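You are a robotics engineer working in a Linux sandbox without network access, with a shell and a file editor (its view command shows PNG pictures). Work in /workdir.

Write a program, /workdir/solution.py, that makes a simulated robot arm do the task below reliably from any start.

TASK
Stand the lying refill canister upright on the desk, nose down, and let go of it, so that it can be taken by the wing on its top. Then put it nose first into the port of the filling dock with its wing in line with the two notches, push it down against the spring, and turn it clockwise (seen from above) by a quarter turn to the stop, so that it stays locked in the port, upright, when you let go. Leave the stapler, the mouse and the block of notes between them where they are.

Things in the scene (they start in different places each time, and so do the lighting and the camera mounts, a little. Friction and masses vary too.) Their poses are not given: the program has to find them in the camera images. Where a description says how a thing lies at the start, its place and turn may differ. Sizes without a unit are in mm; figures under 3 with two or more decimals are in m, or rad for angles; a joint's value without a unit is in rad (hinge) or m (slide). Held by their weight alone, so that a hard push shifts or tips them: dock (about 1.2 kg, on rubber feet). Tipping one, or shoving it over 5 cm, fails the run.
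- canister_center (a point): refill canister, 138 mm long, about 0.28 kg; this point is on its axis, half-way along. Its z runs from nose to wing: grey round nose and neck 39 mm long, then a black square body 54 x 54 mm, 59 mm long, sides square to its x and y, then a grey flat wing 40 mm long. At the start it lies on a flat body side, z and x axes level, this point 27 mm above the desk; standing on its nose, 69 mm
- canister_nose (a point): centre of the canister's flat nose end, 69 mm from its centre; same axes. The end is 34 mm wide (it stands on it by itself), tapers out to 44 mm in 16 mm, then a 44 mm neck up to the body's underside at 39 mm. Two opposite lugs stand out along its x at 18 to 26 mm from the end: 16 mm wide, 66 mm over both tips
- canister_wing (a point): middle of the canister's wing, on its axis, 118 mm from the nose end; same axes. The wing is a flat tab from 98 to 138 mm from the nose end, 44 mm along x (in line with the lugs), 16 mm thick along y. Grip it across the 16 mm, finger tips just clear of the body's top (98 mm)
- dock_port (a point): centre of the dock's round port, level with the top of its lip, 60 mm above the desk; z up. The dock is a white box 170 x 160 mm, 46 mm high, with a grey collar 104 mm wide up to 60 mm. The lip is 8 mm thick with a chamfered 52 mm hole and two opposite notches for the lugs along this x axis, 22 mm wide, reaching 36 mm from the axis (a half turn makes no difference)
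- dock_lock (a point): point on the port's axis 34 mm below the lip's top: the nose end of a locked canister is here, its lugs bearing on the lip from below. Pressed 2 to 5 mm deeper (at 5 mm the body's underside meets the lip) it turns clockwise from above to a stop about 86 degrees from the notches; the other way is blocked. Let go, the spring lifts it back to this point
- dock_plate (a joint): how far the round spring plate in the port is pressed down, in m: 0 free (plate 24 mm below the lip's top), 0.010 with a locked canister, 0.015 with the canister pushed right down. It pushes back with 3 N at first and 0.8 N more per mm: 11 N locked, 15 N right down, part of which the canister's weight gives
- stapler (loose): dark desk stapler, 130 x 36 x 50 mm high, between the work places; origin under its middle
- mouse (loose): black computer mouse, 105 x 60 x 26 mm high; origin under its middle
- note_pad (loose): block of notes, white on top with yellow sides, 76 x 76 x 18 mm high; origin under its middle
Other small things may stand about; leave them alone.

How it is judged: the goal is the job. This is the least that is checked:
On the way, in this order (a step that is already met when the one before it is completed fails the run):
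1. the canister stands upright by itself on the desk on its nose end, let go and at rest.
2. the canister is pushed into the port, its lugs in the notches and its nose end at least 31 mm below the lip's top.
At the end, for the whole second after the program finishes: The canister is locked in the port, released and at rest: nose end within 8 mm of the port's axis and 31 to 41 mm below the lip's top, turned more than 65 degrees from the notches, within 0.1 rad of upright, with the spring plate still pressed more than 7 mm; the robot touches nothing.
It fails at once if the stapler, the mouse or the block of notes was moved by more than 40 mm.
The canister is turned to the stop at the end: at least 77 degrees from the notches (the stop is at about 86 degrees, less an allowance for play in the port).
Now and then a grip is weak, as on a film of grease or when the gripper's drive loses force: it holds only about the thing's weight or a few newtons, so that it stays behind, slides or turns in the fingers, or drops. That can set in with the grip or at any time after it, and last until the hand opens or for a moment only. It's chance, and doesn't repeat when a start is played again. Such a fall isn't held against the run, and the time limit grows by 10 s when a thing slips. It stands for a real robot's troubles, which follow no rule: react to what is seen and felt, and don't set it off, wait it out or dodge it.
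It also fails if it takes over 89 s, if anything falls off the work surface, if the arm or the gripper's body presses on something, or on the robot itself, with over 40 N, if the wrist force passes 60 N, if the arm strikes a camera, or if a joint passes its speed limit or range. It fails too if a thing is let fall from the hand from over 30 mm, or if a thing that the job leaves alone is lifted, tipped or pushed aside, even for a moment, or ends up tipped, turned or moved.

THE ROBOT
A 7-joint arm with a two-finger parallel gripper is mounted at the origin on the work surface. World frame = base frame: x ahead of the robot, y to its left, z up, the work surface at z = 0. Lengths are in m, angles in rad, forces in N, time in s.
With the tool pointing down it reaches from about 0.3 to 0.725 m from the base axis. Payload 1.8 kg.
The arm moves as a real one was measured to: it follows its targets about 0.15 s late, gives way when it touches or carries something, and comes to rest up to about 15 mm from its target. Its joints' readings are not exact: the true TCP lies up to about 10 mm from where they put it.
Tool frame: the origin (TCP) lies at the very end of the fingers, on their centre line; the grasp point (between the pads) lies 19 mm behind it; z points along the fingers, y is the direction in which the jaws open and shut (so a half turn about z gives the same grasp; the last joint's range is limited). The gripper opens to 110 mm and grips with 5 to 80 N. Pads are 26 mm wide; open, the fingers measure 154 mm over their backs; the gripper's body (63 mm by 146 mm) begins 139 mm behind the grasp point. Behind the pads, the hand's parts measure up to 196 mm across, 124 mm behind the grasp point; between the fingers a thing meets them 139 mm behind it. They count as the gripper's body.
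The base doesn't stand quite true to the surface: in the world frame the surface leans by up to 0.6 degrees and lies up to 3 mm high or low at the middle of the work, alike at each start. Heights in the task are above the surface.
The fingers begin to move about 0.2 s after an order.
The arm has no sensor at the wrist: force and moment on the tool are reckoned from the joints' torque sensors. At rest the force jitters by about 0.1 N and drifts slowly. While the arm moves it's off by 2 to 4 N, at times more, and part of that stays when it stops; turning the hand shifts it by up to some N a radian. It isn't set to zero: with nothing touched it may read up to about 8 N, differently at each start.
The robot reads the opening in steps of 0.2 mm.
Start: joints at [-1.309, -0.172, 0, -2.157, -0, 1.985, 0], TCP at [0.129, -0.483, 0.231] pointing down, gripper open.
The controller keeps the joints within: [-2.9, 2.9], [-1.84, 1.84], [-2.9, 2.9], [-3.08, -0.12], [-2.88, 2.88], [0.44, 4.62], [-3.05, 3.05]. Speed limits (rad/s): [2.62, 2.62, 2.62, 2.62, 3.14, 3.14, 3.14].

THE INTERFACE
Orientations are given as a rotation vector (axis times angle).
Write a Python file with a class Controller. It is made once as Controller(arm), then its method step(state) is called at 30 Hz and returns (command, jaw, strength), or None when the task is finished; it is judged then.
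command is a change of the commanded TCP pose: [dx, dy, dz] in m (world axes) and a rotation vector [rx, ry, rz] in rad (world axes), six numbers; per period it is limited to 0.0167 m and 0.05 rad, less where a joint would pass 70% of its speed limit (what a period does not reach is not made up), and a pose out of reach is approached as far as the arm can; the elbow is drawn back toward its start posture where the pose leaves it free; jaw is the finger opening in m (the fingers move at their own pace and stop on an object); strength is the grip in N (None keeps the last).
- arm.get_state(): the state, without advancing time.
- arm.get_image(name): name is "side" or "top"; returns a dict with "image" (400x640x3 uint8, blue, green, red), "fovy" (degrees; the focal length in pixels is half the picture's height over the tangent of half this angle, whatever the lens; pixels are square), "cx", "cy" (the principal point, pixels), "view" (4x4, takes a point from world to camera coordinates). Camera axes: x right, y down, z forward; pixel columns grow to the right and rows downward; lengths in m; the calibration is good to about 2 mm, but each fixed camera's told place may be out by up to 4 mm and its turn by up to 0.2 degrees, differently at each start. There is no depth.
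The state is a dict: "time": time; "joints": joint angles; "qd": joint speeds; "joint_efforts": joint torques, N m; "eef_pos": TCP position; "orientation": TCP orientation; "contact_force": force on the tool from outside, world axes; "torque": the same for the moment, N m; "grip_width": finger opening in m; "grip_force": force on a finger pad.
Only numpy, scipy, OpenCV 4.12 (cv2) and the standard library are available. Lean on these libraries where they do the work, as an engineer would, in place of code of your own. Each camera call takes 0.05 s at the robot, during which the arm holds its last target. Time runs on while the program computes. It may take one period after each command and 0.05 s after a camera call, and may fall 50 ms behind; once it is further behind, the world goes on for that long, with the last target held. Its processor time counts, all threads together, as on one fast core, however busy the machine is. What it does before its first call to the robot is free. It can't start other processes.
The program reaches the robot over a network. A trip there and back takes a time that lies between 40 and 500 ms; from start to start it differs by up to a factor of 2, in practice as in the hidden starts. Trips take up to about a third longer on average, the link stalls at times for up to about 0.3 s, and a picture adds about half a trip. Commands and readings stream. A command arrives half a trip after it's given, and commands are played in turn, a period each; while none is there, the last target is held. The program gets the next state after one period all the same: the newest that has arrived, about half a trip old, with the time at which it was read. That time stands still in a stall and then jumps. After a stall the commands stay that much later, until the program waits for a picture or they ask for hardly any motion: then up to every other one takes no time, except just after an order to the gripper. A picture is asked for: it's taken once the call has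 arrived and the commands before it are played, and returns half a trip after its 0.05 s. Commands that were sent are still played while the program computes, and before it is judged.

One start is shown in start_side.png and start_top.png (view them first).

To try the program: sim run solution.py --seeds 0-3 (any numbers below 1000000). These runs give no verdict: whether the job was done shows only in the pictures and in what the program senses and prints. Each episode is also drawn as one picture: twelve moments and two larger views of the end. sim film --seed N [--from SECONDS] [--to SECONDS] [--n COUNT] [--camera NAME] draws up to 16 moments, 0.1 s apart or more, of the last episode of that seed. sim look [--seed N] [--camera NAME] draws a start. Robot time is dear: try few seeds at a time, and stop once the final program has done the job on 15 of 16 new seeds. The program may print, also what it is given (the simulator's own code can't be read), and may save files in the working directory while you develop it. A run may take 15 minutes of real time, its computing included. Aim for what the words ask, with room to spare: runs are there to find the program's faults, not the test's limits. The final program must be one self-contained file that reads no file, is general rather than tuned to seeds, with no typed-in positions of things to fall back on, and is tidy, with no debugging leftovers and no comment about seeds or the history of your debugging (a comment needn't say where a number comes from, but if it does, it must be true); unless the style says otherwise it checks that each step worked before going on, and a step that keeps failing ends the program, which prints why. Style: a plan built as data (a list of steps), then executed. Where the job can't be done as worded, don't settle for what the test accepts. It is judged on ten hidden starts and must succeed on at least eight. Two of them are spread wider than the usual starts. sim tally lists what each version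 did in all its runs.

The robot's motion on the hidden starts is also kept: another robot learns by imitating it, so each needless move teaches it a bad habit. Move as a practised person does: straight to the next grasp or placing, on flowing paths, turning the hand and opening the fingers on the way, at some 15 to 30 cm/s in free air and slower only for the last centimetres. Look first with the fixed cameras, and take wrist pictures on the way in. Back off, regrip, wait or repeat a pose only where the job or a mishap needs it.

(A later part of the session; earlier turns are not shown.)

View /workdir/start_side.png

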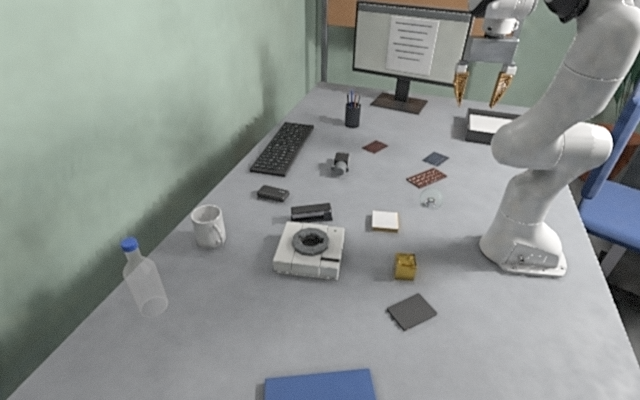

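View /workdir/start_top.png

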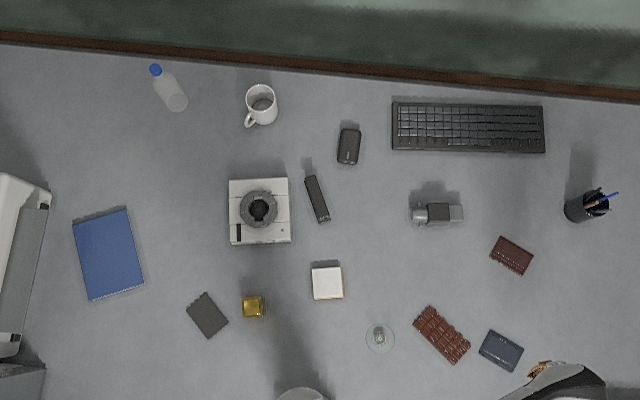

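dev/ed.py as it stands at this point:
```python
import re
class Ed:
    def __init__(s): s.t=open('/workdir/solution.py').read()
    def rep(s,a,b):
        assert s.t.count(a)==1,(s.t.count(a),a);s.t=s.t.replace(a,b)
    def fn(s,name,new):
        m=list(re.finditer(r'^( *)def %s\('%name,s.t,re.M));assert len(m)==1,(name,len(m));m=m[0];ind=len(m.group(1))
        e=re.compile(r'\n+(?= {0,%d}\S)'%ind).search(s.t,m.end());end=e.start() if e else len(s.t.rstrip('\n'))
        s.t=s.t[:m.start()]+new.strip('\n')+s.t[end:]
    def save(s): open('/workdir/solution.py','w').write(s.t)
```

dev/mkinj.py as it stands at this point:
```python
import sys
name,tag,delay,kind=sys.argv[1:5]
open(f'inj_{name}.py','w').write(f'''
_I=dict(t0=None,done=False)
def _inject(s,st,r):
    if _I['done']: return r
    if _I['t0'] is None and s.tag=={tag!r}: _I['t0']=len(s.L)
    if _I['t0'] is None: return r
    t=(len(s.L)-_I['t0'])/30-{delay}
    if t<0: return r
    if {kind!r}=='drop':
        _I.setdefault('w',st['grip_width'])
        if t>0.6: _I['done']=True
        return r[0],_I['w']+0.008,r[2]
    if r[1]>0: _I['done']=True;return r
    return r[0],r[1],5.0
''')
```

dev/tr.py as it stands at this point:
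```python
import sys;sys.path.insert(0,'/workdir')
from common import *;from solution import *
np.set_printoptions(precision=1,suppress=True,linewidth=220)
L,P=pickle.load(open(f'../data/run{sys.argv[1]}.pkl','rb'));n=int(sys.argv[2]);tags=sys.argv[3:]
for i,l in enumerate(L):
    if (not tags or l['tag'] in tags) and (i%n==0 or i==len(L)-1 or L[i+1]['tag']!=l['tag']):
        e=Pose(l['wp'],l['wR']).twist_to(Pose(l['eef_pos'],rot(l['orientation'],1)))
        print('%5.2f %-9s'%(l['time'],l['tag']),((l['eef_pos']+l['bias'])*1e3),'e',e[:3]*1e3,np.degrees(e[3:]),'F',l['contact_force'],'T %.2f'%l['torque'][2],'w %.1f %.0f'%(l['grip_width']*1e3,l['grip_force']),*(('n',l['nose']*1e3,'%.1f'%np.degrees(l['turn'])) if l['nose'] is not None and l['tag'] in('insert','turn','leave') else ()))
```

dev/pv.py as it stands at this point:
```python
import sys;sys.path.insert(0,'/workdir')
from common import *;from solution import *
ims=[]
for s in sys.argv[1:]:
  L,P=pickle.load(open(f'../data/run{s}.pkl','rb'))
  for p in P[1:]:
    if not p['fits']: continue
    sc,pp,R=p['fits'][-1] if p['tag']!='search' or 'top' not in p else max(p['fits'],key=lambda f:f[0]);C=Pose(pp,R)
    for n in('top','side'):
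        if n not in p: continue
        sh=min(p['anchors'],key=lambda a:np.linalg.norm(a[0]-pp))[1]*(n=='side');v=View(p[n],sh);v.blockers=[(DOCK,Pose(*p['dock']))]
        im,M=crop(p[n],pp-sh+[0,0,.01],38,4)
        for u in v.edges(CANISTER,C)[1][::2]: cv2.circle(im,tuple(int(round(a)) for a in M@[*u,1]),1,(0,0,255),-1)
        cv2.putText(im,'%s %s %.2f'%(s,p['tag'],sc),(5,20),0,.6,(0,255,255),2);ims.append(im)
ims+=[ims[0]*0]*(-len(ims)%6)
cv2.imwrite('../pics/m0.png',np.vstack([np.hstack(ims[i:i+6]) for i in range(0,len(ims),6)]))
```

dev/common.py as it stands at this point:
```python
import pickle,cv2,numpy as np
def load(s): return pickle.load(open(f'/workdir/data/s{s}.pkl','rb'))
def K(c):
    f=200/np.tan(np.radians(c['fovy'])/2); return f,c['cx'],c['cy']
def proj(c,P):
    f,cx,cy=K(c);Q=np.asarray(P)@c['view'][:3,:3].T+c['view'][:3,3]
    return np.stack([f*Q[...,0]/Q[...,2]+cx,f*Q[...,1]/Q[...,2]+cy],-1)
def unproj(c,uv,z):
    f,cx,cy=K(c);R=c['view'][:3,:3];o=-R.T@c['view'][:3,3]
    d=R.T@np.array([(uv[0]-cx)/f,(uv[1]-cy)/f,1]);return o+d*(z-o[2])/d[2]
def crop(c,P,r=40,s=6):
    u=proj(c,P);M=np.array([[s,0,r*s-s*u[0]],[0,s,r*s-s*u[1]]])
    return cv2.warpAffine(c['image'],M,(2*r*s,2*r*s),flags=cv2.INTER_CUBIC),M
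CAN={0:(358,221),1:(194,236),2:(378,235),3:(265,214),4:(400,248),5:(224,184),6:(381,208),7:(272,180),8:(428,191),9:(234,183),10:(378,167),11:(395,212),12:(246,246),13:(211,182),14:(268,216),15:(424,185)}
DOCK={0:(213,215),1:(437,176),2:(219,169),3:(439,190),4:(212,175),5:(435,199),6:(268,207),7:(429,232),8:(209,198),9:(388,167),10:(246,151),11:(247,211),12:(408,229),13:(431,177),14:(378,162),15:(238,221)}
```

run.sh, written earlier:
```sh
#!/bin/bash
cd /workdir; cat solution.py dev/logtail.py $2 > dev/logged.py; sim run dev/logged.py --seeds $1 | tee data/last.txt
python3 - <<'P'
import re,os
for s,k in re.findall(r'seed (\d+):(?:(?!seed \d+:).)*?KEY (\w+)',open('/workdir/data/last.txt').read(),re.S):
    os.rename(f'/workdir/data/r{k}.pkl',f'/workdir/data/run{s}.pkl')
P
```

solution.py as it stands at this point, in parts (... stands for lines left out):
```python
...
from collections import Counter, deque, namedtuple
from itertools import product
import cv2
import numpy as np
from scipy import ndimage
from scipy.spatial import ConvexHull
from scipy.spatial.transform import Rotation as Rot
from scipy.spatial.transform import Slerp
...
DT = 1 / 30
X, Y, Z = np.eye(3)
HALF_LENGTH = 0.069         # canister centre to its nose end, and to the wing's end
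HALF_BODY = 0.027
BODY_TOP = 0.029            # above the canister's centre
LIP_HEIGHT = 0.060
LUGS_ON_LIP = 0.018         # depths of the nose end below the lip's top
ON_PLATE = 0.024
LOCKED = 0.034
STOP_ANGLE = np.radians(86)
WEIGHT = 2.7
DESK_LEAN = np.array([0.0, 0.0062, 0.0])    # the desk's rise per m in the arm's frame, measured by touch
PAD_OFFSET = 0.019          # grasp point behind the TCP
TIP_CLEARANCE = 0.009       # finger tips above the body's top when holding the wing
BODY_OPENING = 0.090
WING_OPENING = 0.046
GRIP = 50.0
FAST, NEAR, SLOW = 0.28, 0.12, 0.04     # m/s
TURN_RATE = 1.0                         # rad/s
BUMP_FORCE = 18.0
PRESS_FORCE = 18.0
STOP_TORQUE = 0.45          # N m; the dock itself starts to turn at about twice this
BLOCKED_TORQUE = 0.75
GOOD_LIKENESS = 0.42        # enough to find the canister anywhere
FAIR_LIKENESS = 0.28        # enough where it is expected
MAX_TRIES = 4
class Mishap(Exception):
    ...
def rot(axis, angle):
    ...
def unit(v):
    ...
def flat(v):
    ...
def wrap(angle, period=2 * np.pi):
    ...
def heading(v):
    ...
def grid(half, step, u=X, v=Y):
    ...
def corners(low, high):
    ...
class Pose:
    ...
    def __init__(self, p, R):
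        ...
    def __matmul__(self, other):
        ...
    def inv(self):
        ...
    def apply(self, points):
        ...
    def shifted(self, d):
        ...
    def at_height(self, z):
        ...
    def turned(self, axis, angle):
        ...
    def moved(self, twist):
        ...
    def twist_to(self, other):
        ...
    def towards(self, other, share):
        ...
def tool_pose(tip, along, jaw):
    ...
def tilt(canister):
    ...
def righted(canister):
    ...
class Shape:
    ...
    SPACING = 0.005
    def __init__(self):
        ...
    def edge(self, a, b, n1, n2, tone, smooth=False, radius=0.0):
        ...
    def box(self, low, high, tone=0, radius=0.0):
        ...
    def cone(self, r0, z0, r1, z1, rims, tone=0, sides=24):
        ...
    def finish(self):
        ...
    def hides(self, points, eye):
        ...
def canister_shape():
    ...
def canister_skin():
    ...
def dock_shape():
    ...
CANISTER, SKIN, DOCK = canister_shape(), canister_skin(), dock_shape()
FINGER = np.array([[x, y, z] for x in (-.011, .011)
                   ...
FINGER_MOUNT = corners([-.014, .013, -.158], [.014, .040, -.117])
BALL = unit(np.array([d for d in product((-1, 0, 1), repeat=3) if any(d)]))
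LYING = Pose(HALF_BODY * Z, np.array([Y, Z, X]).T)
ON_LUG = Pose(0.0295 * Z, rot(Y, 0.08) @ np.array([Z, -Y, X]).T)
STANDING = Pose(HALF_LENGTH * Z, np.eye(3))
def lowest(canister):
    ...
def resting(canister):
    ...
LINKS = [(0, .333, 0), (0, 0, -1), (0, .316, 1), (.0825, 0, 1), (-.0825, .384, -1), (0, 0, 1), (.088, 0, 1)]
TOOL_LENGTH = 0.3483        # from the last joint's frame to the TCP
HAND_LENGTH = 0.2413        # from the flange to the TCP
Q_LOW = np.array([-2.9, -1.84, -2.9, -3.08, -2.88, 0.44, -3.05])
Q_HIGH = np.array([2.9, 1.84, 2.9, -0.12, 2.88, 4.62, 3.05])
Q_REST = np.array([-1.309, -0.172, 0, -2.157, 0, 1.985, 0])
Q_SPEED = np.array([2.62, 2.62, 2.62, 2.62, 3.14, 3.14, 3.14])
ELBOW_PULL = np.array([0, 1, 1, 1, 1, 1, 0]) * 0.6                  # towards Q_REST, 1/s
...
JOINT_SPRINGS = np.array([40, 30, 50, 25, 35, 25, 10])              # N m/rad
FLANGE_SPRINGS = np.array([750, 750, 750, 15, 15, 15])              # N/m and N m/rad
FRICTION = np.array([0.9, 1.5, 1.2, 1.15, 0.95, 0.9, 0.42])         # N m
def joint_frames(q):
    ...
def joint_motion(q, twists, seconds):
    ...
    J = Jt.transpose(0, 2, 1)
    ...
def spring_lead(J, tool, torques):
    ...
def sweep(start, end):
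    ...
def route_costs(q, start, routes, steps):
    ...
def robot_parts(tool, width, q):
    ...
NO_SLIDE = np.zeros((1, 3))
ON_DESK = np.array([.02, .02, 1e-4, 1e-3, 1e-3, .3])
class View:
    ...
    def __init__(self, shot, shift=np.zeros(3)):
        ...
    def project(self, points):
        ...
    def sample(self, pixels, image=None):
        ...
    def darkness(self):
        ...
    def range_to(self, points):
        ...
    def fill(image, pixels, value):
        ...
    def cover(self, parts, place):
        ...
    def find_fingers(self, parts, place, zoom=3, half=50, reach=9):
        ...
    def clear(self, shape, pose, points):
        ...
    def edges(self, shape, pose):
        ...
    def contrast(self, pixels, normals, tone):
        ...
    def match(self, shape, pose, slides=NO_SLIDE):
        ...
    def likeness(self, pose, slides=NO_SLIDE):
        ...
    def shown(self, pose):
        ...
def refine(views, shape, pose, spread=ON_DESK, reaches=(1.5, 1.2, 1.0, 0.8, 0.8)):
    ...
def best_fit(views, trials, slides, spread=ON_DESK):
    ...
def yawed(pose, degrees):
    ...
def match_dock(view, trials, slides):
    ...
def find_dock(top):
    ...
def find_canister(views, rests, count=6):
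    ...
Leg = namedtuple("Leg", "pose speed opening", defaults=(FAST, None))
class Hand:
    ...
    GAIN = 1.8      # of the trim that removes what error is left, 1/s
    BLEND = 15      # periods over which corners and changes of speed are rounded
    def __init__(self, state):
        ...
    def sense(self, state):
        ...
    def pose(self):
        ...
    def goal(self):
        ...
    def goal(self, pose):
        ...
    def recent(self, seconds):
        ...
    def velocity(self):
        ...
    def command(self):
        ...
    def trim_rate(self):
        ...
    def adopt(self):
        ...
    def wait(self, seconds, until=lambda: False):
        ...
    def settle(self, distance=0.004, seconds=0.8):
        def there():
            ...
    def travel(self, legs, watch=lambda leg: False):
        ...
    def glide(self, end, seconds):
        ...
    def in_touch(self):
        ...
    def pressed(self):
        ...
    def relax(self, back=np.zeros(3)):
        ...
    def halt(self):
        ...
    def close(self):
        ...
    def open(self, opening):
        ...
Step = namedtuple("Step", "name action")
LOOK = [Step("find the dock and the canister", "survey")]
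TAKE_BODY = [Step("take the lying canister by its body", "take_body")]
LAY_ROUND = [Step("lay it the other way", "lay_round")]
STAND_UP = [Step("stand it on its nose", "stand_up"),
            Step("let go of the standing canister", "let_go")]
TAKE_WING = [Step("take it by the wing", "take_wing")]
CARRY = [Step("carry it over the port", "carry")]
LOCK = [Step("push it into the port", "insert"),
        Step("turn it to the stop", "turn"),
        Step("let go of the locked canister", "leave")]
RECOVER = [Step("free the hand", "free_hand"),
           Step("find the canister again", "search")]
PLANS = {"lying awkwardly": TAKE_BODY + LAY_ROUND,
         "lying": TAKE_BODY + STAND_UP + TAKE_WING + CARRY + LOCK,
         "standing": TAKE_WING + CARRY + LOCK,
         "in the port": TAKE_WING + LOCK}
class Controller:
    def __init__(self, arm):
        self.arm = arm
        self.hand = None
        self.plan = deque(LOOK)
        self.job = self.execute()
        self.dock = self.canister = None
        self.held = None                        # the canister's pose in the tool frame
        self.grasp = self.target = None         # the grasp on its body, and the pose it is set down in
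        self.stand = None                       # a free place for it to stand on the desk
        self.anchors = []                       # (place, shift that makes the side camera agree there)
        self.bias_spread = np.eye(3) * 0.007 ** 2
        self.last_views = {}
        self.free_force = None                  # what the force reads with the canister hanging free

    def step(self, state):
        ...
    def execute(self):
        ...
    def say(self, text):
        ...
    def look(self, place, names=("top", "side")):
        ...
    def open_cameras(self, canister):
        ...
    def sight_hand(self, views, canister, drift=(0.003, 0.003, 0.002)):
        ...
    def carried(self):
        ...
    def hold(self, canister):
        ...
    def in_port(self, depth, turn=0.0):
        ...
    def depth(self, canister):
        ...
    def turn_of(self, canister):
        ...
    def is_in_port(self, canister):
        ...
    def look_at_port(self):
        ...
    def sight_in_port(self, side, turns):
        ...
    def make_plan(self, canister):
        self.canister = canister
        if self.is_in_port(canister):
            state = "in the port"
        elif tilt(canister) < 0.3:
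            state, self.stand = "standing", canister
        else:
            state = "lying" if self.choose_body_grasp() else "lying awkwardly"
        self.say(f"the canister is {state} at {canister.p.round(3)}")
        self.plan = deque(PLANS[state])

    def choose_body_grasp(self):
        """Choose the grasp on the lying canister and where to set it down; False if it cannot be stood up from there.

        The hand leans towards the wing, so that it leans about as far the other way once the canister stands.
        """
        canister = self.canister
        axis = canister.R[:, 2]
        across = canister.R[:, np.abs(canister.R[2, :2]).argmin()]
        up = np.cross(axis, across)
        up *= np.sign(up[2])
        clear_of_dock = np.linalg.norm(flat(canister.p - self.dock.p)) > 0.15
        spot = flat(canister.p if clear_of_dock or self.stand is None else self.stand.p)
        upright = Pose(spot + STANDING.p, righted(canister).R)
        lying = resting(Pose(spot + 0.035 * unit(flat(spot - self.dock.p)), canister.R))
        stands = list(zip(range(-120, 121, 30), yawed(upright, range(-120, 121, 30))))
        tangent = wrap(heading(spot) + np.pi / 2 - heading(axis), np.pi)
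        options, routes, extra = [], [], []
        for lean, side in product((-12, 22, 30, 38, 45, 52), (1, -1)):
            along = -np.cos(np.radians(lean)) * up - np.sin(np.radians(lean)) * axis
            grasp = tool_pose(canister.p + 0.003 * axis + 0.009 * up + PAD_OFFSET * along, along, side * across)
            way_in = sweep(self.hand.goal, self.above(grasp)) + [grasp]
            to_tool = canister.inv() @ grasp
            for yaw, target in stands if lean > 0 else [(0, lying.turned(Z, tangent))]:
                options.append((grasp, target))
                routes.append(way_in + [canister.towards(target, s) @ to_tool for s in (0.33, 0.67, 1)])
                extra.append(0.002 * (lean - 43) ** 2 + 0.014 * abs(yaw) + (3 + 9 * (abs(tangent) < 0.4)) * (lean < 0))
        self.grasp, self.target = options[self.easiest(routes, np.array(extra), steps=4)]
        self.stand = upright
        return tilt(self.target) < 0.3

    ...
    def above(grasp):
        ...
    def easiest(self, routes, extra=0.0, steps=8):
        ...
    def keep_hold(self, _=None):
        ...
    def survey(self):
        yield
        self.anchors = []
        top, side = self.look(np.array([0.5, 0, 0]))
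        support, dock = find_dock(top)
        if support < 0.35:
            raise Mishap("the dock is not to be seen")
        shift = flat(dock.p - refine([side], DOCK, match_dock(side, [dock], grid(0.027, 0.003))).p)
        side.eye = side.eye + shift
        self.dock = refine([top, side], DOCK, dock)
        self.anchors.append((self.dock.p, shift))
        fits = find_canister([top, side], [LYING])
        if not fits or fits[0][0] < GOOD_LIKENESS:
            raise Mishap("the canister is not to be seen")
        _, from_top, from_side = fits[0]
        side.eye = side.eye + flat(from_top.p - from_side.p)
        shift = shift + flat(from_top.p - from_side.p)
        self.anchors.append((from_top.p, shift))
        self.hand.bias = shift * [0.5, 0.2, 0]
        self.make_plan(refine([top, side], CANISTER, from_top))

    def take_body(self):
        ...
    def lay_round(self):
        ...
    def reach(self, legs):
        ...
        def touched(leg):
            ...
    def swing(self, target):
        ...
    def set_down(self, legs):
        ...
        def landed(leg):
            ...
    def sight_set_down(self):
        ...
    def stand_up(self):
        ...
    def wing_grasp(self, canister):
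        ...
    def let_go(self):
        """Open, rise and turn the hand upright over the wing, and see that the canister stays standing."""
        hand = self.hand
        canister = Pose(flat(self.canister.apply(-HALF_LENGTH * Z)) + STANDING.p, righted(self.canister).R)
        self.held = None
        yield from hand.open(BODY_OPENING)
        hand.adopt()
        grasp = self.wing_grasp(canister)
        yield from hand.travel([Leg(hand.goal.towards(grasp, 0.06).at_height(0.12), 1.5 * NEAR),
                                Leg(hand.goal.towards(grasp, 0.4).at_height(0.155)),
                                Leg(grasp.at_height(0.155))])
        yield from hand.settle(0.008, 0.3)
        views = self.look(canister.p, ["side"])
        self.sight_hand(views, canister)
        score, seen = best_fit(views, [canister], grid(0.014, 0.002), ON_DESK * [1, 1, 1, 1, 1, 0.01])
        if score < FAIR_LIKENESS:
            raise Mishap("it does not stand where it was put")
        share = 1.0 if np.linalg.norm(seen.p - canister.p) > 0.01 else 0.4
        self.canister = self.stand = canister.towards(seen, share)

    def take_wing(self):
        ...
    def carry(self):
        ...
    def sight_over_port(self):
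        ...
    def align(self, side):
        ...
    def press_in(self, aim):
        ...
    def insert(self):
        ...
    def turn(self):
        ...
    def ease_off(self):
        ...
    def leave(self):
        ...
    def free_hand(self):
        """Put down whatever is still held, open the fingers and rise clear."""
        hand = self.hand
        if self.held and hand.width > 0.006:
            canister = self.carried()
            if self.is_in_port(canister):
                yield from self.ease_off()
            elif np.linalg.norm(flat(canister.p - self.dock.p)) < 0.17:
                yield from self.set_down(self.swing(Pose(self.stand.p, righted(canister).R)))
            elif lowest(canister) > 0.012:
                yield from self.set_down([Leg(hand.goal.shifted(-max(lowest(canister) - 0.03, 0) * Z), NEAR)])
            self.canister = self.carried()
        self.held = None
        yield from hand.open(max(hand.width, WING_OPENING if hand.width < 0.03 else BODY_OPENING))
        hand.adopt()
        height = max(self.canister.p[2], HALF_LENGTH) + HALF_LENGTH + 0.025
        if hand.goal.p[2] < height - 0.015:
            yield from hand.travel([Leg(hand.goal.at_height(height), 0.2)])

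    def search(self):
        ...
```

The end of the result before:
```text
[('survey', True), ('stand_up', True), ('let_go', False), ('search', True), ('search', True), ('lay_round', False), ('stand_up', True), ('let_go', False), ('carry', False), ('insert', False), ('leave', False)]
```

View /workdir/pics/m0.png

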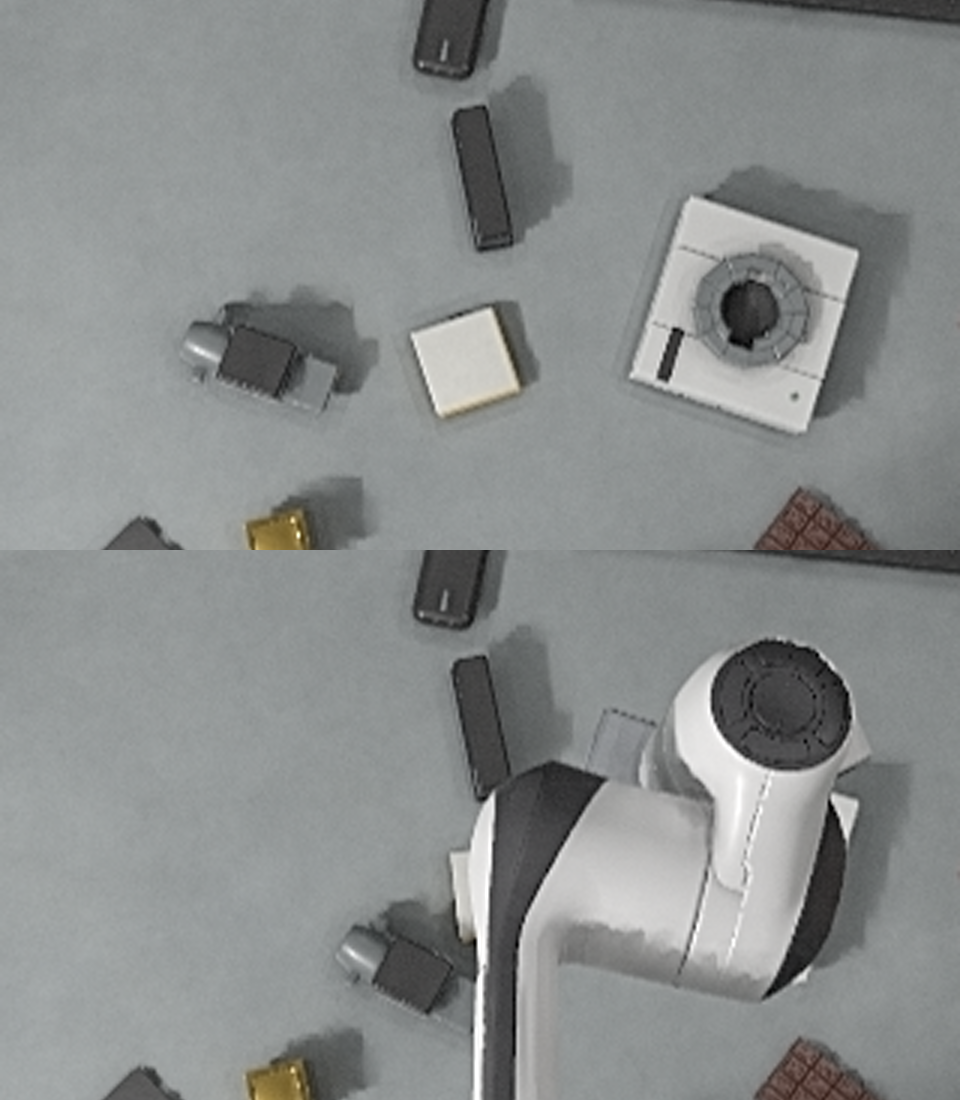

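```bash
cd /workdir/dev && python3 - <<'E'
from ed import Ed
e=Ed()
e.rep("""        self.stand = None                       # a free place for it to stand on the desk
""","""        self.home = None                        # where it lay at first: a free place on the desk
""")
e.rep("""            state, self.stand = "standing", canister
""","""            state = "standing"
""")
e.rep("""        clear_of_dock = np.linalg.norm(flat(canister.p - self.dock.p)) > 0.15
        spot = flat(canister.p if clear_of_dock or self.stand is None else self.stand.p)
""","""        spot = flat(canister.p) if np.linalg.norm(flat(canister.p) - self.home) < 0.05 else self.home
""")
e.rep("        self.stand = upright\n","")
e.rep("""        self.make_plan(refine([top, side], CANISTER, from_top))""","""        self.home = flat(from_top.p)
        self.make_plan(refine([top, side], CANISTER, from_top))""")
e.rep("self.canister = self.stand = canister.towards","self.canister = canister.towards")
e.rep("Pose(self.stand.p, righted(canister).R)","Pose(self.home + STANDING.p, righted(canister).R)")
e.save()
E
grep -n "self.stand\b" ../solution.py
python3 mkinj.py E carry 0.0 drop; python3 mkinj.py F insert 0.0 drop; python3 mkinj.py G turn 1.0 drop;python3 mkinj.py H stand_up 1.6 drop
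cd ..; (dev/run.sh 10 dev/inj_E.py;  dev/run.sh 8 dev/inj_F.py; dev/run.sh 11 dev/inj_G.py; dev/run.sh 9 dev/inj_H.py) | grep -v "hand True"; sim tally | tail -5
```

```text
seed 10: ran (36.49 s, 3.06 s of it while the program computed)
  peaks (forces smoothed over 0.04 s; joint_speed as a share of its limit): {'wrist_N': 20.64, 'joint_speed': 0.51}
  printed:
      0.3 s  the canister is lying at [ 0.627 -0.154  0.027]
      0.3 s  done: find the dock and the canister
      5.4 s  done: take the lying canister by its body
          down 0.83 ['top'] (array([-3. , -2.2,  1. ]), np.float64(2.0))
      8.9 s  done: stand it on its nose
     12.3 s  done: let go of the standing canister
     14.0 s  done: take it by the wing
     15.2 s  could not carry it over the port: it slipped out of the fingers
     16.6 s  done: free the hand
     20.5 s  the canister is standing at [ 0.615 -0.155  0.069]
     20.5 s  done: find the canister again
     25.6 s  done: take it by the wing
          align [-4.9 -2.4 -1.2] -> [-7.4  1.6 -1.2] score 0.49 held [-1.3  0.  35.6]
     28.5 s  done: carry it over the port
          port 0.34 depth 39.0 turn -3.9 felt 39.2 dock [0.6615 0.2065 0.06  ]
     30.7 s  done: push it into the port
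     33.3 s  turned by 86 degrees
     33.3 s  done: turn it to the stop
          port 0.59 depth 35.7 turn 84.6  dock [0.6615 0.2065 0.06  ]
     35.1 s  seen 36 mm deep, turned by 85 degrees
     35.1 s  done: let go of the locked canister
     35.1 s  the canister is locked in the port
    KEY 00482850
seed 10 drawn, picture: /workdir/pics/film_44_10.png
1 run
seed 8: ran (55.37 s, 1.68 s of it while the program computed)
  peaks (forces smoothed over 0.04 s; joint_speed as a share of its limit): {'wrist_N': 40.94, 'joint_speed': 0.51}
  printed:
      0.3 s  the canister is lying at [ 0.583 -0.295  0.027]
      0.3 s  done: find the dock and the canister
      6.6 s  done: take the lying canister by its body
          down 0.62 ['top', 'side'] (array([-0.4,  0.9,  0.1]), np.float64(2.3))
     10.4 s  done: stand it on its nose
     13.7 s  done: let go of the standing canister
     15.3 s  done: take it by the wing
          align [-5.6 -1.9 -1.7] -> [-6.5 -0.3 -1.7] score 0.65 held [ 1.6  0.  36.9]
     19.0 s  done: carry it over the port
          port 0.28 depth 1.4 turn -3.4 felt 25.9 dock [0.5446 0.2959 0.06  ]
     20.8 s  it is caught on the lip by its nose
          align [-6.5 -0.3 -1.7] -> [-15.4  31.8  -1.7] score 0.38 held [ 1.7  0.  14. ]
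          port 0.51 depth 27.8 turn -1.2 felt 1.4 dock [0.5446 0.2959 0.06  ]
     23.2 s  it is caught on the lip by its nose
          align [-15.4  31.8  -1.7] -> [-14.8  36.   -1.7] score 0.42 held [ 1.7  0.  14. ]
          port 0.51 depth 16.7 turn 0.2 felt 0.8 dock [0.5446 0.2959 0.06  ]
     25.8 s  it is caught on the lip by its nose
          align [-14.8  36.   -1.7] -> [-14.1  35.9  -1.7] score 0.42 held [ 1.7  0.  14. ]
          port 0.54 depth 14.2 turn -1.4 felt 0.7 dock [0.5446 0.2959 0.06  ]
     28.7 s  it is caught on the lip by its nose
          align [-14.1  35.9  -1.7] -> [-14.9  38.   -1.7] score 0.45 held [ 1.7  0.  14. ]
          port 0.49 depth 12.0 turn -3.5 felt 0.5 dock [0.5446 0.2959 0.06  ]
     31.4 s  it is caught on the lip by its nose
          align [-14.9  38.   -1.7] -> [-15.4  38.3  -1.7] score 0.41 held [ 1.7  0.  14. ]
          port 0.50 depth 14.0 turn 0.1 felt 0.6 dock [0.5446 0.2959 0.06  ]
     34.0 s  it is caught on the lip by its nose
          align [-15.4  38.3  -1.7] -> [-16.7  39.2  -1.7] score 0.43 held [ 1.7  0.  14. ]
     34.8 s  could not push it into the port: it does not go in
     40.4 s  done: free the hand
          hand False [-16.7  39.2  -1.7] -> [-16.7  39.2  -1.7]
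     41.1 s  the canister is standing at [ 0.601 -0.328  0.069]
     41.1 s  done: find the canister again
     43.2 s  could not take it by the wing: the fingers shut to 0 mm
     44.4 s  done: free the hand
          hand False [-16.7  39.2  -1.7] -> [-16.7  39.2  -1.7]
     45.0 s  the canister is standing at [ 0.602 -0.329  0.069]
     45.0 s  done: find the canister again
     46.8 s  could not take it by the wing: the fingers shut to 0 mm
     48.0 s  done: free the hand
          hand False [-16.7  39.2  -1.7] -> [-16.7  39.2  -1.7]
     48.5 s  the canister is standing at [ 0.603 -0.333  0.069]
     48.5 s  done: find the canister again
     50.4 s  could not take it by the wing: the fingers shut to 0 mm
     51.6 s  done: free the hand
          hand False [-16.7  39.2  -1.7] -> [-16.7  39.2  -1.7]
     52.1 s  the canister is standing at [ 0.604 -0.333  0.069]
     52.1 s  done: find the canister again
     54.0 s  could not take it by the wing: the fingers shut to 0 mm
     54.0 s  giving up: this step keeps failing
    KEY 006dfde6
seed 8 drawn, picture: /workdir/pics/film_45_8.png
1 run
seed 11: ran (29.92 s, 1.24 s of it while the program computed)
  peaks (forces smoothed over 0.04 s; joint_speed as a share of its limit): {'wrist_N': 21.16, 'joint_speed': 0.54}
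  printed:
      0.3 s  the canister is lying at [ 0.52  -0.174  0.027]
      0.3 s  done: find the dock and the canister
      6.2 s  done: take the lying canister by its body
          down 0.64 ['top', 'side'] (array([ 0.4,  1.9, -1.1]), np.float64(0.6))
      9.6 s  done: stand it on its nose
     12.9 s  done: let go of the standing canister
     14.4 s  done: take it by the wing
          align [-12.3  -3.2   0.6] -> [-11.5  -2.4   0.6] score 0.55 held [ 1.2  0.  35.3]
     17.2 s  done: carry it over the port
          port 0.43 depth 41.5 turn -4.0 felt 39.8 dock [0.516  0.2236 0.06  ]
     19.3 s  done: push it into the port
     20.6 s  could not turn it to the stop: the wing has forced the fingers apart
     22.1 s  done: free the hand
          port 0.54 depth 33.0 turn 54.0  dock [0.516  0.2236 0.06  ]
     22.6 s  the canister is in the port at [0.517 0.223 0.096]
     22.6 s  done: find the canister again
     24.4 s  done: take it by the wing
          port 0.55 depth 39.5 turn 50.4 felt 38.6 dock [0.516  0.2236 0.06  ]
     25.4 s  done: push it into the port
     26.9 s  turned by 88 degrees
     26.9 s  done: turn it to the stop
          port 0.61 depth 35.9 turn 83.4  dock [0.516  0.2236 0.06  ]
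     28.5 s  seen 36 mm deep, turned by 83 degrees
     28.5 s  done: let go of the locked canister
     28.5 s  the canister is locked in the port
    KEY 0247811d
seed 11 drawn, picture: /workdir/pics/film_46_11.png
1 run
seed 9: ran (30.51 s, 1.37 s of it while the program computed)
  peaks (forces smoothed over 0.04 s; joint_speed as a share of its limit): {'wrist_N': 21.98, 'joint_speed': 0.5}
  printed:
      0.3 s  the canister is lying at [0.621 0.252 0.027]
      0.3 s  done: find the dock and the canister
      6.6 s  done: take the lying canister by its body
      7.4 s  could not stand it on its nose: it slipped out of the fingers
      8.9 s  done: free the hand
      9.4 s  the canister is lying at [0.625 0.251 0.033]
      9.4 s  done: find the canister again
     12.1 s  done: take the lying canister by its body
          down 0.62 ['top'] (array([  3.5, -15. ,  -1.5]), np.float64(0.3))
     15.1 s  done: stand it on its nose
     18.3 s  done: let go of the standing canister
     19.9 s  done: take it by the wing
          hand False [-1.   1.5  0.5] -> [-1.   1.5  0.5]
          align [-1.   1.5  0.5] -> [-0.3 11.8  0.5] score 0.58 held [ 0.3 -0.  35.9]
     22.7 s  done: carry it over the port
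          port 0.40 depth 39.3 turn 1.4 felt 38.3 dock [ 0.6434 -0.1747  0.06  ]
     24.8 s  done: push it into the port
     27.5 s  turned by 90 degrees
     27.5 s  done: turn it to the stop
          port 0.70 depth 34.2 turn 89.7  dock [ 0.6434 -0.1747  0.06  ]
     29.1 s  seen 34 mm deep, turned by 90 degrees
     29.1 s  done: let go of the locked canister
     29.1 s  the canister is locked in the port
    KEY 0295f41b
seed 9 drawn, picture: /workdir/pics/film_47_9.png
1 run
version 13, dev/logged.py: 1 runs, on seeds 10; peak wrist force 21 N, highest fall 0 mm, largest shift of a thing to be left alone 0 mm
version 14, dev/logged.py: 1 runs, on seeds 8; peak wrist force 41 N, highest fall 30 mm, largest shift of a thing to be left alone 0 mm
version 15, dev/logged.py: 1 runs, on seeds 11; peak wrist force 21 N, highest fall 0 mm, largest shift of a thing to be left alone 0 mm
version 16, dev/logged.py: 1 runs, on seeds 9; peak wrist force 22 N, highest fall 0 mm, largest shift of a thing to be left alone 0 mm
The program as it stands hasn't run.
```

```bash
cd /workdir/dev; python3 tr.py 8 3 insert | head -50; python3 pv.py 8
```

View /workdir/pics/m0.png

```text
18.81 insert    [541.7 298.4 184.9] e [ 1.1  2.8 -0.8] [-0.  -0.1  0.5] F [ 3.6  1.3 -1.1] T -0.17 w 13.9 50 n [-0.   2.4 19.4] -0.0
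19.14 insert    [542.9 297.7 185.1] e [1.1 2.2 1.9] [ 0.2 -0.  -0.1] F [ 3.1  0.9 -0.9] T -0.15 w 13.9 50 n [-0.2  2.5 19.2] 0.1
19.24 insert    [542.8 298.  185. ] e [-0.3  2.5  6.3] [ 0.2  0.  -0. ] F [ 3.   1.6 -0.5] T -0.20 w 13.9 50 n [-0.4  2.7 19.1] 0.0
19.34 insert    [542.8 297.6 184.7] e [-0.3  2.1 11. ] [0.1 0.  0.1] F [3.2 1.6 3.2] T -0.21 w 18.7 0 n [-0.4  2.4 18.7] -0.1
19.44 insert    [543.7 296.8 183.6] e [ 0.6  1.3 14.9] [ 0.1 -0.   0.1] F [4.  1.9 4. ] T -0.25 w 21.4 0 n [ 0.6  1.5 17.6] -0.1
19.54 insert    [543.5 295.8 179.5] e [ 0.4  0.3 15.8] [ 0.1 -0.1  0.1] F [5.5 1.3 4.1] T -0.26 w 21.9 0 n [ 0.5  0.5 13.5] -0.1
19.65 insert    [542.6 295.3 173.2] e [-0.5 -0.2 14.5] [ 0.  -0.   0.1] F [3.6 2.6 4.1] T -0.32 w 21.9 0 n [-0.4 -0.1  7.3] -0.1
19.74 insert    [542.2 295.2 167.8] e [-1.  -0.3 14.2] [0.  0.  0.1] F [3.4 1.7 3.3] T -0.22 w 21.9 0 n [-1.  -0.3  1.9] -0.1
19.84 insert    [542.1 295.2 162.6] e [-1.  -0.2 14. ] [-0.  -0.   0.1] F [3.4 1.4 2.8] T -0.20 w 21.9 0 n [-1.  -0.3 -3.3] -0.1
19.94 insert    [542.3 295.3 157.8] e [-0.8 -0.2 14.2] [-0.  -0.   0.1] F [3.3 1.3 3.2] T -0.19 w 21.9 0 n [-0.8 -0.3 -8.1] -0.1
20.05 insert    [542.4 295.3 152.9] e [-0.7 -0.2 14.2] [-0.  -0.   0.1] F [1.5 1.6 4.1] T -0.17 w 13.7 50 n [ -0.6  -0.3 -13. ] -0.1
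20.14 insert    [542.5 295.3 150.1] e [-0.6 -0.2 16.4] [-0.  -0.1  0. ] F [2.2 1.  7.2] T -0.16 w 13.7 50 n [ -0.5  -0.2 -15.9] -0.0
20.24 insert    [542.5 295.3 148. ] e [-0.6 -0.2 19.3] [-0.  -0.1  0. ] F [3.2 0.6 9.1] T -0.17 w 13.7 50 n [ -0.4  -0.2 -17.9] -0.0
20.34 insert    [542.3 295.4 145.6] e [-0.8 -0.1 21.9] [ 0.  -0.2  0. ] F [ 2.  -0.1 11.7] T -0.09 w 13.7 50 n [ -0.4  -0.1 -20.3] -0.0
20.44 insert    [542.3 295.4 142.8] e [-0.8 -0.1 24.1] [ 0.  -0.2  0. ] F [ 1.9 -0.5 12.9] T -0.06 w 13.7 50 n [ -0.4  -0.  -23.2] -0.0
20.54 insert    [542.2 295.7 140.3] e [-0.9  0.2 25.4] [ 0.1 -0.2  0. ] F [ 0.7 -1.2 20.9] T -0.07 w 13.7 50 n [ -0.4   0.4 -25.6] -0.0
20.64 insert    [542.3 295.8 140.2] e [-0.8  0.3 26.6] [ 0.1 -0.3 -0. ] F [-0.4 -1.1 22.9] T -0.08 w 13.7 50 n [ -0.4   0.4 -25.7] 0.0
20.87 insert    [533.3 327.9 140. ] e [-0.2  0.1  6.6] [ 0.  -0.1 -0. ] F [-1.2 -1.4 27.8] T -0.07 w 13.7 50 n [-9.3 32.5 -3. ] 0.0
20.96 insert    [533.3 327.9 140.1] e [ 0.  0. -0.] [-0. -0. -0.] F [-0.8 -1.1 27.3] T -0.07 w 13.7 50 n [-9.3 32.6 -2.9] 0.0
21.06 insert    [534.  328.  141.8] e [0.7 0.1 0.6] [ 0.  -0.2 -0. ] F [-0.4 -1.1 12.2] T -0.05 w 13.7 50 n [-8.4 32.7 -1.2] 0.0
21.16 insert    [534.6 328.2 146.4] e [1.3 0.2 2.1] [ 0.  -0.5  0. ] F [ 0.7 -1.7 10.1] T -0.06 w 13.7 50 n [-7.3 32.8  3.4] -0.0
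21.26 insert    [533.6 328.  148.8] e [0.3 0.  0.4] [-0.  -0.5  0. ] F [ 2.8 -0.8  7.1] T -0.10 w 13.7 50 n [-8.3 32.5  5.7] -0.0
21.37 insert    [533.6 327.9 150. ] e [ 0.3 -0.1 -1.2] [ 0.  -0.4 -0. ] F [ 3.2 -0.1  6.2] T -0.14 w 13.7 50 n [-8.4 32.5  6.9] 0.1
21.46 insert    [533.8 327.7 151.6] e [ 0.5 -0.2 -0.4] [ 0.1 -0.3 -0. ] F [3.7 0.5 4.7] T -0.21 w 13.7 50 n [-8.4 32.4  8.6] 0.0
21.56 insert    [533.9 327.6 153.1] e [0.3 0.9 1.3] [ 0.1 -0.2 -0. ] F [4.5 0.5 2.9] T -0.20 w 13.7 50 n [-8.4 32.4 10. ] 0.0
21.67 insert    [533.9 327.5 153.5] e [-4.2 15.8  3.5] [ 0.1 -0.3 -0. ] F [3.9 0.4 2.8] T -0.18 w 13.7 50 n [-8.5 32.3 10.4] 0.0
21.76 insert    [534.  327.3 153.4] e [-8.6 30.6  5.5] [ 0.1 -0.4  0. ] F [3.4 1.7 3.1] T -0.18 w 13.7 50 n [-8.4 32.  10.4] -0.0
21.86 insert    [535.5 322.9 152.6] e [-7.5 27.5  6.7] [ 0.4 -0.1 -0. ] F [1.7 5.4 5.4] T -0.15 w 13.7 50 n [-7.3 28.1  9.6] 0.0
21.96 insert    [538.2 315.5 151.7] e [-4.8 20.1  8.6] [ 1.5  0.4 -0.2] F [-0.7  7.3 10. ] T -0.05 w 13.9 51 n [-5.4 22.2  8.7] 0.2
22.07 insert    [538.9 312.8 151.4] e [-4.2 17.4 11.1] [ 2.5  0.8 -0.2] F [ 0.3  7.2 11.3] T -0.11 w 13.9 51 n [-5.3 21.   8.5] 0.2
22.17 insert    [538.5 313.8 150.4] e [-4.5 18.3 12.1] [ 2.6  0.8 -0.1] F [-0.   6.2 12.2] T -0.08 w 13.9 51 n [-5.6 22.1  7.5] 0.1
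22.26 insert    [537.9 314.7 148.4] e [-5.1 19.3 12.1] [ 2.7  0.7 -0. ] F [ 0.1  6.7 12.7] T -0.20 w 13.7 50 n [-6.1 23.1  5.5] 0.0
22.37 insert    [538.3 314.3 147. ] e [-4.7 18.9 12.7] [2.4 0.5 0.2] F [-0.   8.6 14.8] T -0.28 w 13.9 51 n [-5.3 22.3  4.1] -0.2
22.46 insert    [538.3 314.4 146.9] e [-4.7 19.  14.5] [2.1 0.3 0.1] F [-0.1  9.8 14.6] T -0.33 w 13.9 51 n [-5.2 22.   3.9] -0.1
22.57 insert    [538.3 314.6 145.8] e [-4.7 19.1 15.5] [1.8 0.2 0. ] F [-0.2 10.2 15.7] T -0.27 w 13.9 51 n [-5.  21.6  2.9] -0.0
22.66 insert    [538.3 314.6 144.8] e [-4.7 19.1 17.3] [ 1.6  0.2 -0. ] F [-1.1 10.  17.6] T -0.20 w 13.9 51 n [-4.9 21.5  1.8] 0.0
22.77 insert    [538.4 314.4 143.9] e [-4.6 18.9 21.1] [ 1.4  0.1 -0. ] F [-2.  11.  19.7] T -0.20 w 14.0 51 n [-4.8 21.   0.9] 0.0
22.86 insert    [538.3 314.5 143.2] e [-4.7 19.  25.4] [ 1.4  0.1 -0. ] F [-2.6 10.7 21.2] T -0.14 w 14.0 51 n [-4.8 21.   0.2] 0.0
22.96 insert    [538.2 314.9 141.9] e [-4.8 19.5 27.2] [ 1.2  0.1 -0.1] F [-4.5  9.5 28.2] T -0.10 w 14.0 51 n [-4.9 21.1 -1.1] 0.1
23.07 insert    [538.7 319.2 141.8] e [-2.9 11.7 16.9] [ 0.6  0.  -0. ] F [-5.1 10.4 30.9] T -0.16 w 14.0 51 n [-4.2 25.  -1.4] 0.2
23.30 insert    [538.6 319.5 141.6] e [-0.  0. -0.] [-0. -0. -0.] F [-4.8 10.5 33.2] T -0.18 w 14.0 51 n [-4.1 24.9 -1.4] 0.2
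23.39 insert    [538.5 320.8 142.4] e [-0.2  1.3  0.2] [ 0.  -0.1  0.1] F [-0.3  6.5 14.3] T -0.17 w 14.0 51 n [-4.2 26.4 -0.6] 0.1
23.49 insert    [538.4 325.2 145.9] e [-0.3  5.8  1.3] [ 0.4 -0.3  0.1] F [ 1.1  2.4 11.1] T -0.10 w 13.7 50 n [-4.  31.4  2.9] 0.0
23.59 insert    [538.6 325.5 149.2] e [-0.   6.1  0.5] [ 0.5 -0.4  0.2] F [1.8 1.3 8. ] T -0.08 w 13.7 50 n [-3.5 31.8  6.2] 0.0
23.69 insert    [538.  324.9 150.2] e [-0.6  5.5 -1.9] [ 0.5 -0.4  0.1] F [1.8 2.4 5.7] T -0.07 w 13.7 50 n [-4.2 31.1  7.2] 0.0
23.79 insert    [538.2 324.7 152. ] e [-0.4  5.3 -1.5] [ 0.4 -0.3  0.1] F [2.3 4.  5.5] T -0.19 w 13.7 50 n [-4.1 30.9  9. ] 0.1
23.89 insert    [538.3 324.2 153.7] e [-0.3  4.8  0.1] [ 0.4 -0.2  0.1] F [1.9 3.6 4.3] T -0.13 w 13.7 50 n [-4.1 30.3 10.7] 0.1
23.99 insert    [538.3 323.8 154.3] e [-1.5 11.   2.1] [ 0.6 -0.2 -0. ] F [2.4 3.5 3.8] T -0.09 w 13.7 50 n [-4.2 29.8 11.3] 0.1
24.10 insert    [538.4 323.5 154.3] e [-3.4 22.5  4.1] [ 0.9 -0.3 -0.1] F [2.9 4.4 4.2] T -0.10 w 13.7 50 n [-4.2 29.5 11.3] 0.1
24.20 insert    [539.4 321.1 154.2] e [-2.9 23.3  6.1] [ 1.  -0.3  0. ] F [-1.2  8.5  6.9] T -0.09 w 13.9 51 n [-3.1 27.1 11.2] -0.0
Traceback (most recent call last):
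  File "/workdir/dev/tr.py", line 8, in <module>
    print('%5.2f %-9s'%(l['time'],l['tag']),((l['eef_pos']+l['bias'])*1e3),'e',e[:3]*1e3,np.degrees(e[3:]),'F',l['contact_force'],'T %.2f'%l['torque'][2],'w %.1f %.0f'%(l['grip_width']*1e3,l['grip_force']),*(('n',l['nose']*1e3,'%.1f'%np.degrees(l['turn'])) if l['nose'] is not None and l['tag'] in('insert','turn','leave') else ()))
    ~~~~~^^^^^^^^^^^^^^^^^^^^^^^^^^^^^^^^^^^^^^^^^^^^^^^^^^^^^^^^^^^^^^^^^^^^^^^^^^^^^^^^^^^^^^^^^^^^^^^^^^^^^^^^^^^^^^^^^^^^^^^^^^^^^^^^^^^^^^^^^^^^^^^^^^^^^^^^^^^^^^^^^^^^^^^^^^^^^^^^^^^^^^^^^^^^^^^^^^^^^^^^^^^^^^^^^^^^^^^^^^^^^^^^^^^^^^^^^^^^^^^^^^^^^^^^^^^^^^^^^^^^^^^^^^^^^^^^^^^^^^^^^^^^^^^^^^^^^^^^^^^^^^^^^^^^^^^^^^^^^^^^^^^
BrokenPipeError: [Errno 32] Broken pipe
```

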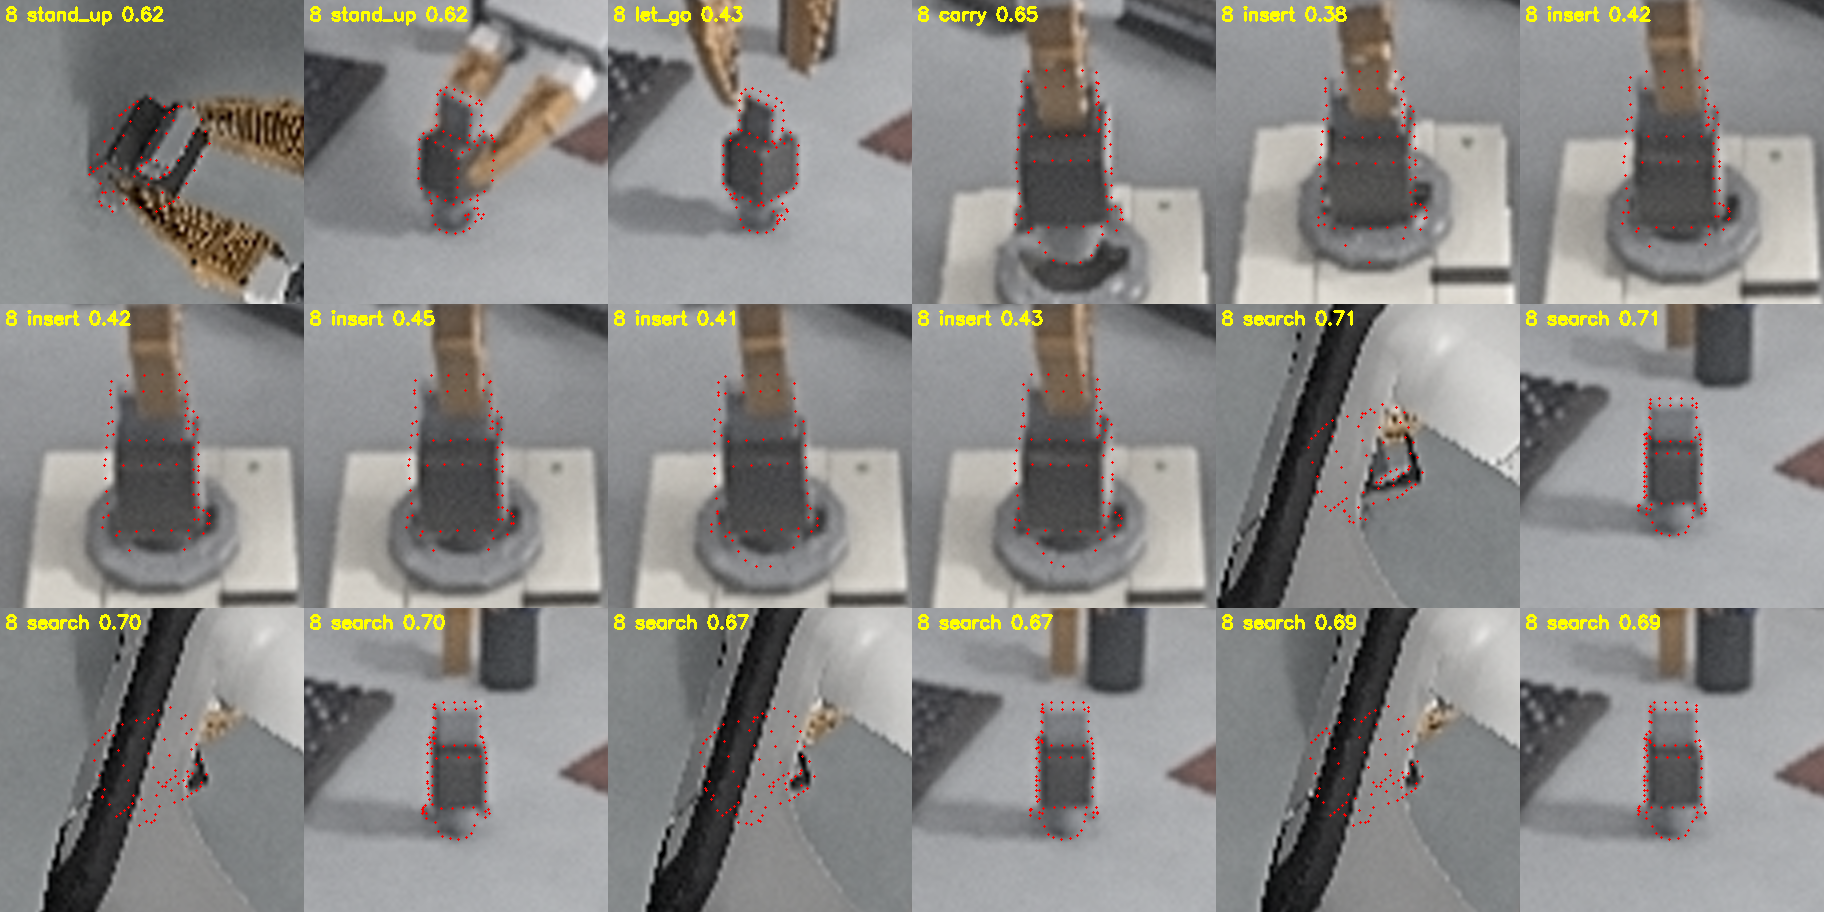

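```bash
cd /workdir/dev; cp ../data/run8.pkl ../data/runF.pkl; cat > prof.py <<'E'
import sys;sys.path.insert(0,'/workdir')
from common import *;from solution import *
np.set_printoptions(precision=2,suppress=True,linewidth=250)
for s in sys.argv[1:]:
  L,P=pickle.load(open(f'../data/run{s}.pkl','rb'))
  for p in [p for p in P if p['tag']=='insert'][:2]:
    D=Pose(*p['dock']);st=p['st'];v=View(p['side'],p['anchors'][0][1]);tool=Pose(st['eef_pos']+p['bias'],rot(st['orientation'],1))
    v.cover(robot_parts(tool,st['grip_width'],np.array(st['joints'])),D.p+.069*Z);v.blockers=[(DOCK,D)]
    C=tool@Pose(*p['held'])
    lat=np.arange(-4,5)[:,None]*.001*unit(flat(v.R[0]))
    ds=np.arange(0,46,3)
    sc=[v.likeness(Pose(D.p+(.069-d/1e3)*Z,C.R),np.r_[lat,lat+.001*Z,lat-.001*Z]).max() for d in ds]
    sc2=[v.likeness(Pose(D.p+(.069-.024)*Z,C.R),np.r_[lat,lat+.001*Z,lat-.001*Z]+(.024-d/1e3)*Z).max() for d in ds]
    print(s,'felt %.0f'%((D.p[2]-C.p[2]+.069)*1e3),np.array(sc));print('          ',np.array(sc2))
    I=[l for l in L[:p['n']] if l['tag']=='insert']
print(ds)
E
python3 prof.py F 0 1 5 6 7 9 10 11 12
```

```text
F felt 26 [0.31 0.3  0.29 0.26 0.3  0.31 0.29 0.34 0.34 0.31 0.39 0.4  0.44 0.46 0.45 0.41]
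           [0.45 0.44 0.42 0.41 0.41 0.41 0.36 0.35 0.34 0.3  0.3  0.35 0.41 0.44 0.43 0.4 ]
F felt 1 [0.29 0.33 0.34 0.34 0.36 0.38 0.41 0.48 0.5  0.52 0.53 0.48 0.47 0.46 0.44 0.38]
           [0.45 0.47 0.48 0.45 0.42 0.44 0.45 0.48 0.5  0.51 0.48 0.45 0.46 0.46 0.44 0.39]
0 felt 21 [ 0.04  0.01 -0.    0.02  0.11  0.18  0.22  0.34  0.35  0.29  0.22  0.17  0.12  0.12  0.13  0.11]
           [0.08 0.07 0.07 0.1  0.17 0.29 0.33 0.35 0.35 0.25 0.19 0.13 0.11 0.12 0.12 0.1 ]
0 felt 36 [-0.11 -0.15 -0.18 -0.17 -0.13 -0.16 -0.09 -0.06  0.02  0.18  0.38  0.43  0.43  0.43  0.4   0.3 ]
           [ 0.   -0.02 -0.06 -0.05 -0.05 -0.1  -0.06 -0.04  0.02  0.19  0.33  0.37  0.37  0.35  0.33  0.26]
1 felt 38 [-0.06 -0.1  -0.04  0.09  0.03  0.01  0.05 -0.05  0.04  0.24  0.25  0.28  0.3   0.37  0.36  0.43]
           [-0.04 -0.02  0.05  0.14  0.12  0.08  0.   -0.07  0.04  0.25  0.39  0.48  0.55  0.55  0.55  0.54]
5 felt 40 [-0.09 -0.12 -0.11 -0.05 -0.04  0.01  0.07 -0.01  0.05  0.18  0.32  0.4   0.47  0.48  0.49  0.46]
           [-0.09 -0.08 -0.05 -0.01  0.02  0.03  0.04 -0.    0.05  0.19  0.46  0.58  0.6   0.57  0.54  0.54]
6 felt 40 [0.06 0.02 0.02 0.03 0.05 0.08 0.14 0.16 0.17 0.18 0.36 0.4  0.44 0.46 0.49 0.47]
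           [0.12 0.14 0.14 0.13 0.1  0.1  0.16 0.15 0.17 0.2  0.31 0.37 0.42 0.44 0.44 0.44]
7 felt 40 [0.01 0.01 0.04 0.07 0.1  0.12 0.15 0.19 0.25 0.29 0.49 0.55 0.55 0.52 0.5  0.45]
           [0.06 0.09 0.13 0.17 0.18 0.17 0.16 0.19 0.25 0.3  0.46 0.55 0.55 0.52 0.45 0.4 ]
9 felt 38 [0.01 0.02 0.12 0.17 0.19 0.28 0.35 0.33 0.31 0.33 0.46 0.56 0.58 0.59 0.51 0.41]
           [0.1  0.13 0.16 0.21 0.26 0.32 0.32 0.34 0.31 0.32 0.46 0.59 0.61 0.62 0.62 0.55]
10 felt 39 [-0.08 -0.1  -0.08 -0.08 -0.06 -0.08 -0.07 -0.02 -0.01  0.03  0.14  0.25  0.33  0.33  0.33  0.29]
           [-0.03 -0.03  0.    0.03  0.03 -0.01 -0.04 -0.02 -0.01  0.04  0.14  0.26  0.32  0.33  0.31  0.29]
11 felt 40 [-0.05 -0.07 -0.09 -0.1  -0.09 -0.09 -0.08 -0.04 -0.06 -0.02  0.08  0.22  0.33  0.4   0.42  0.43]
           [-0.01  0.   -0.   -0.   -0.02 -0.03 -0.03 -0.05 -0.06 -0.01  0.06  0.19  0.28  0.31  0.33  0.34]
11 felt 39 [0.13 0.17 0.17 0.17 0.1  0.1  0.1  0.11 0.07 0.15 0.3  0.35 0.44 0.47 0.54 0.45]
           [0.28 0.28 0.28 0.23 0.15 0.16 0.15 0.13 0.07 0.12 0.24 0.37 0.46 0.49 0.49 0.43]
12 felt 38 [-0.06 -0.09 -0.07 -0.05 -0.03  0.    0.03  0.09  0.19  0.31  0.51  0.62  0.65  0.64  0.67  0.6 ]
           [-0.05 -0.05 -0.02  0.01  0.03  0.04  0.04  0.09  0.19  0.31  0.42  0.59  0.63  0.61  0.6   0.59]
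[ 0  3  6  9 12 15 18 21 24 27 30 33 36 39 42 45]
```

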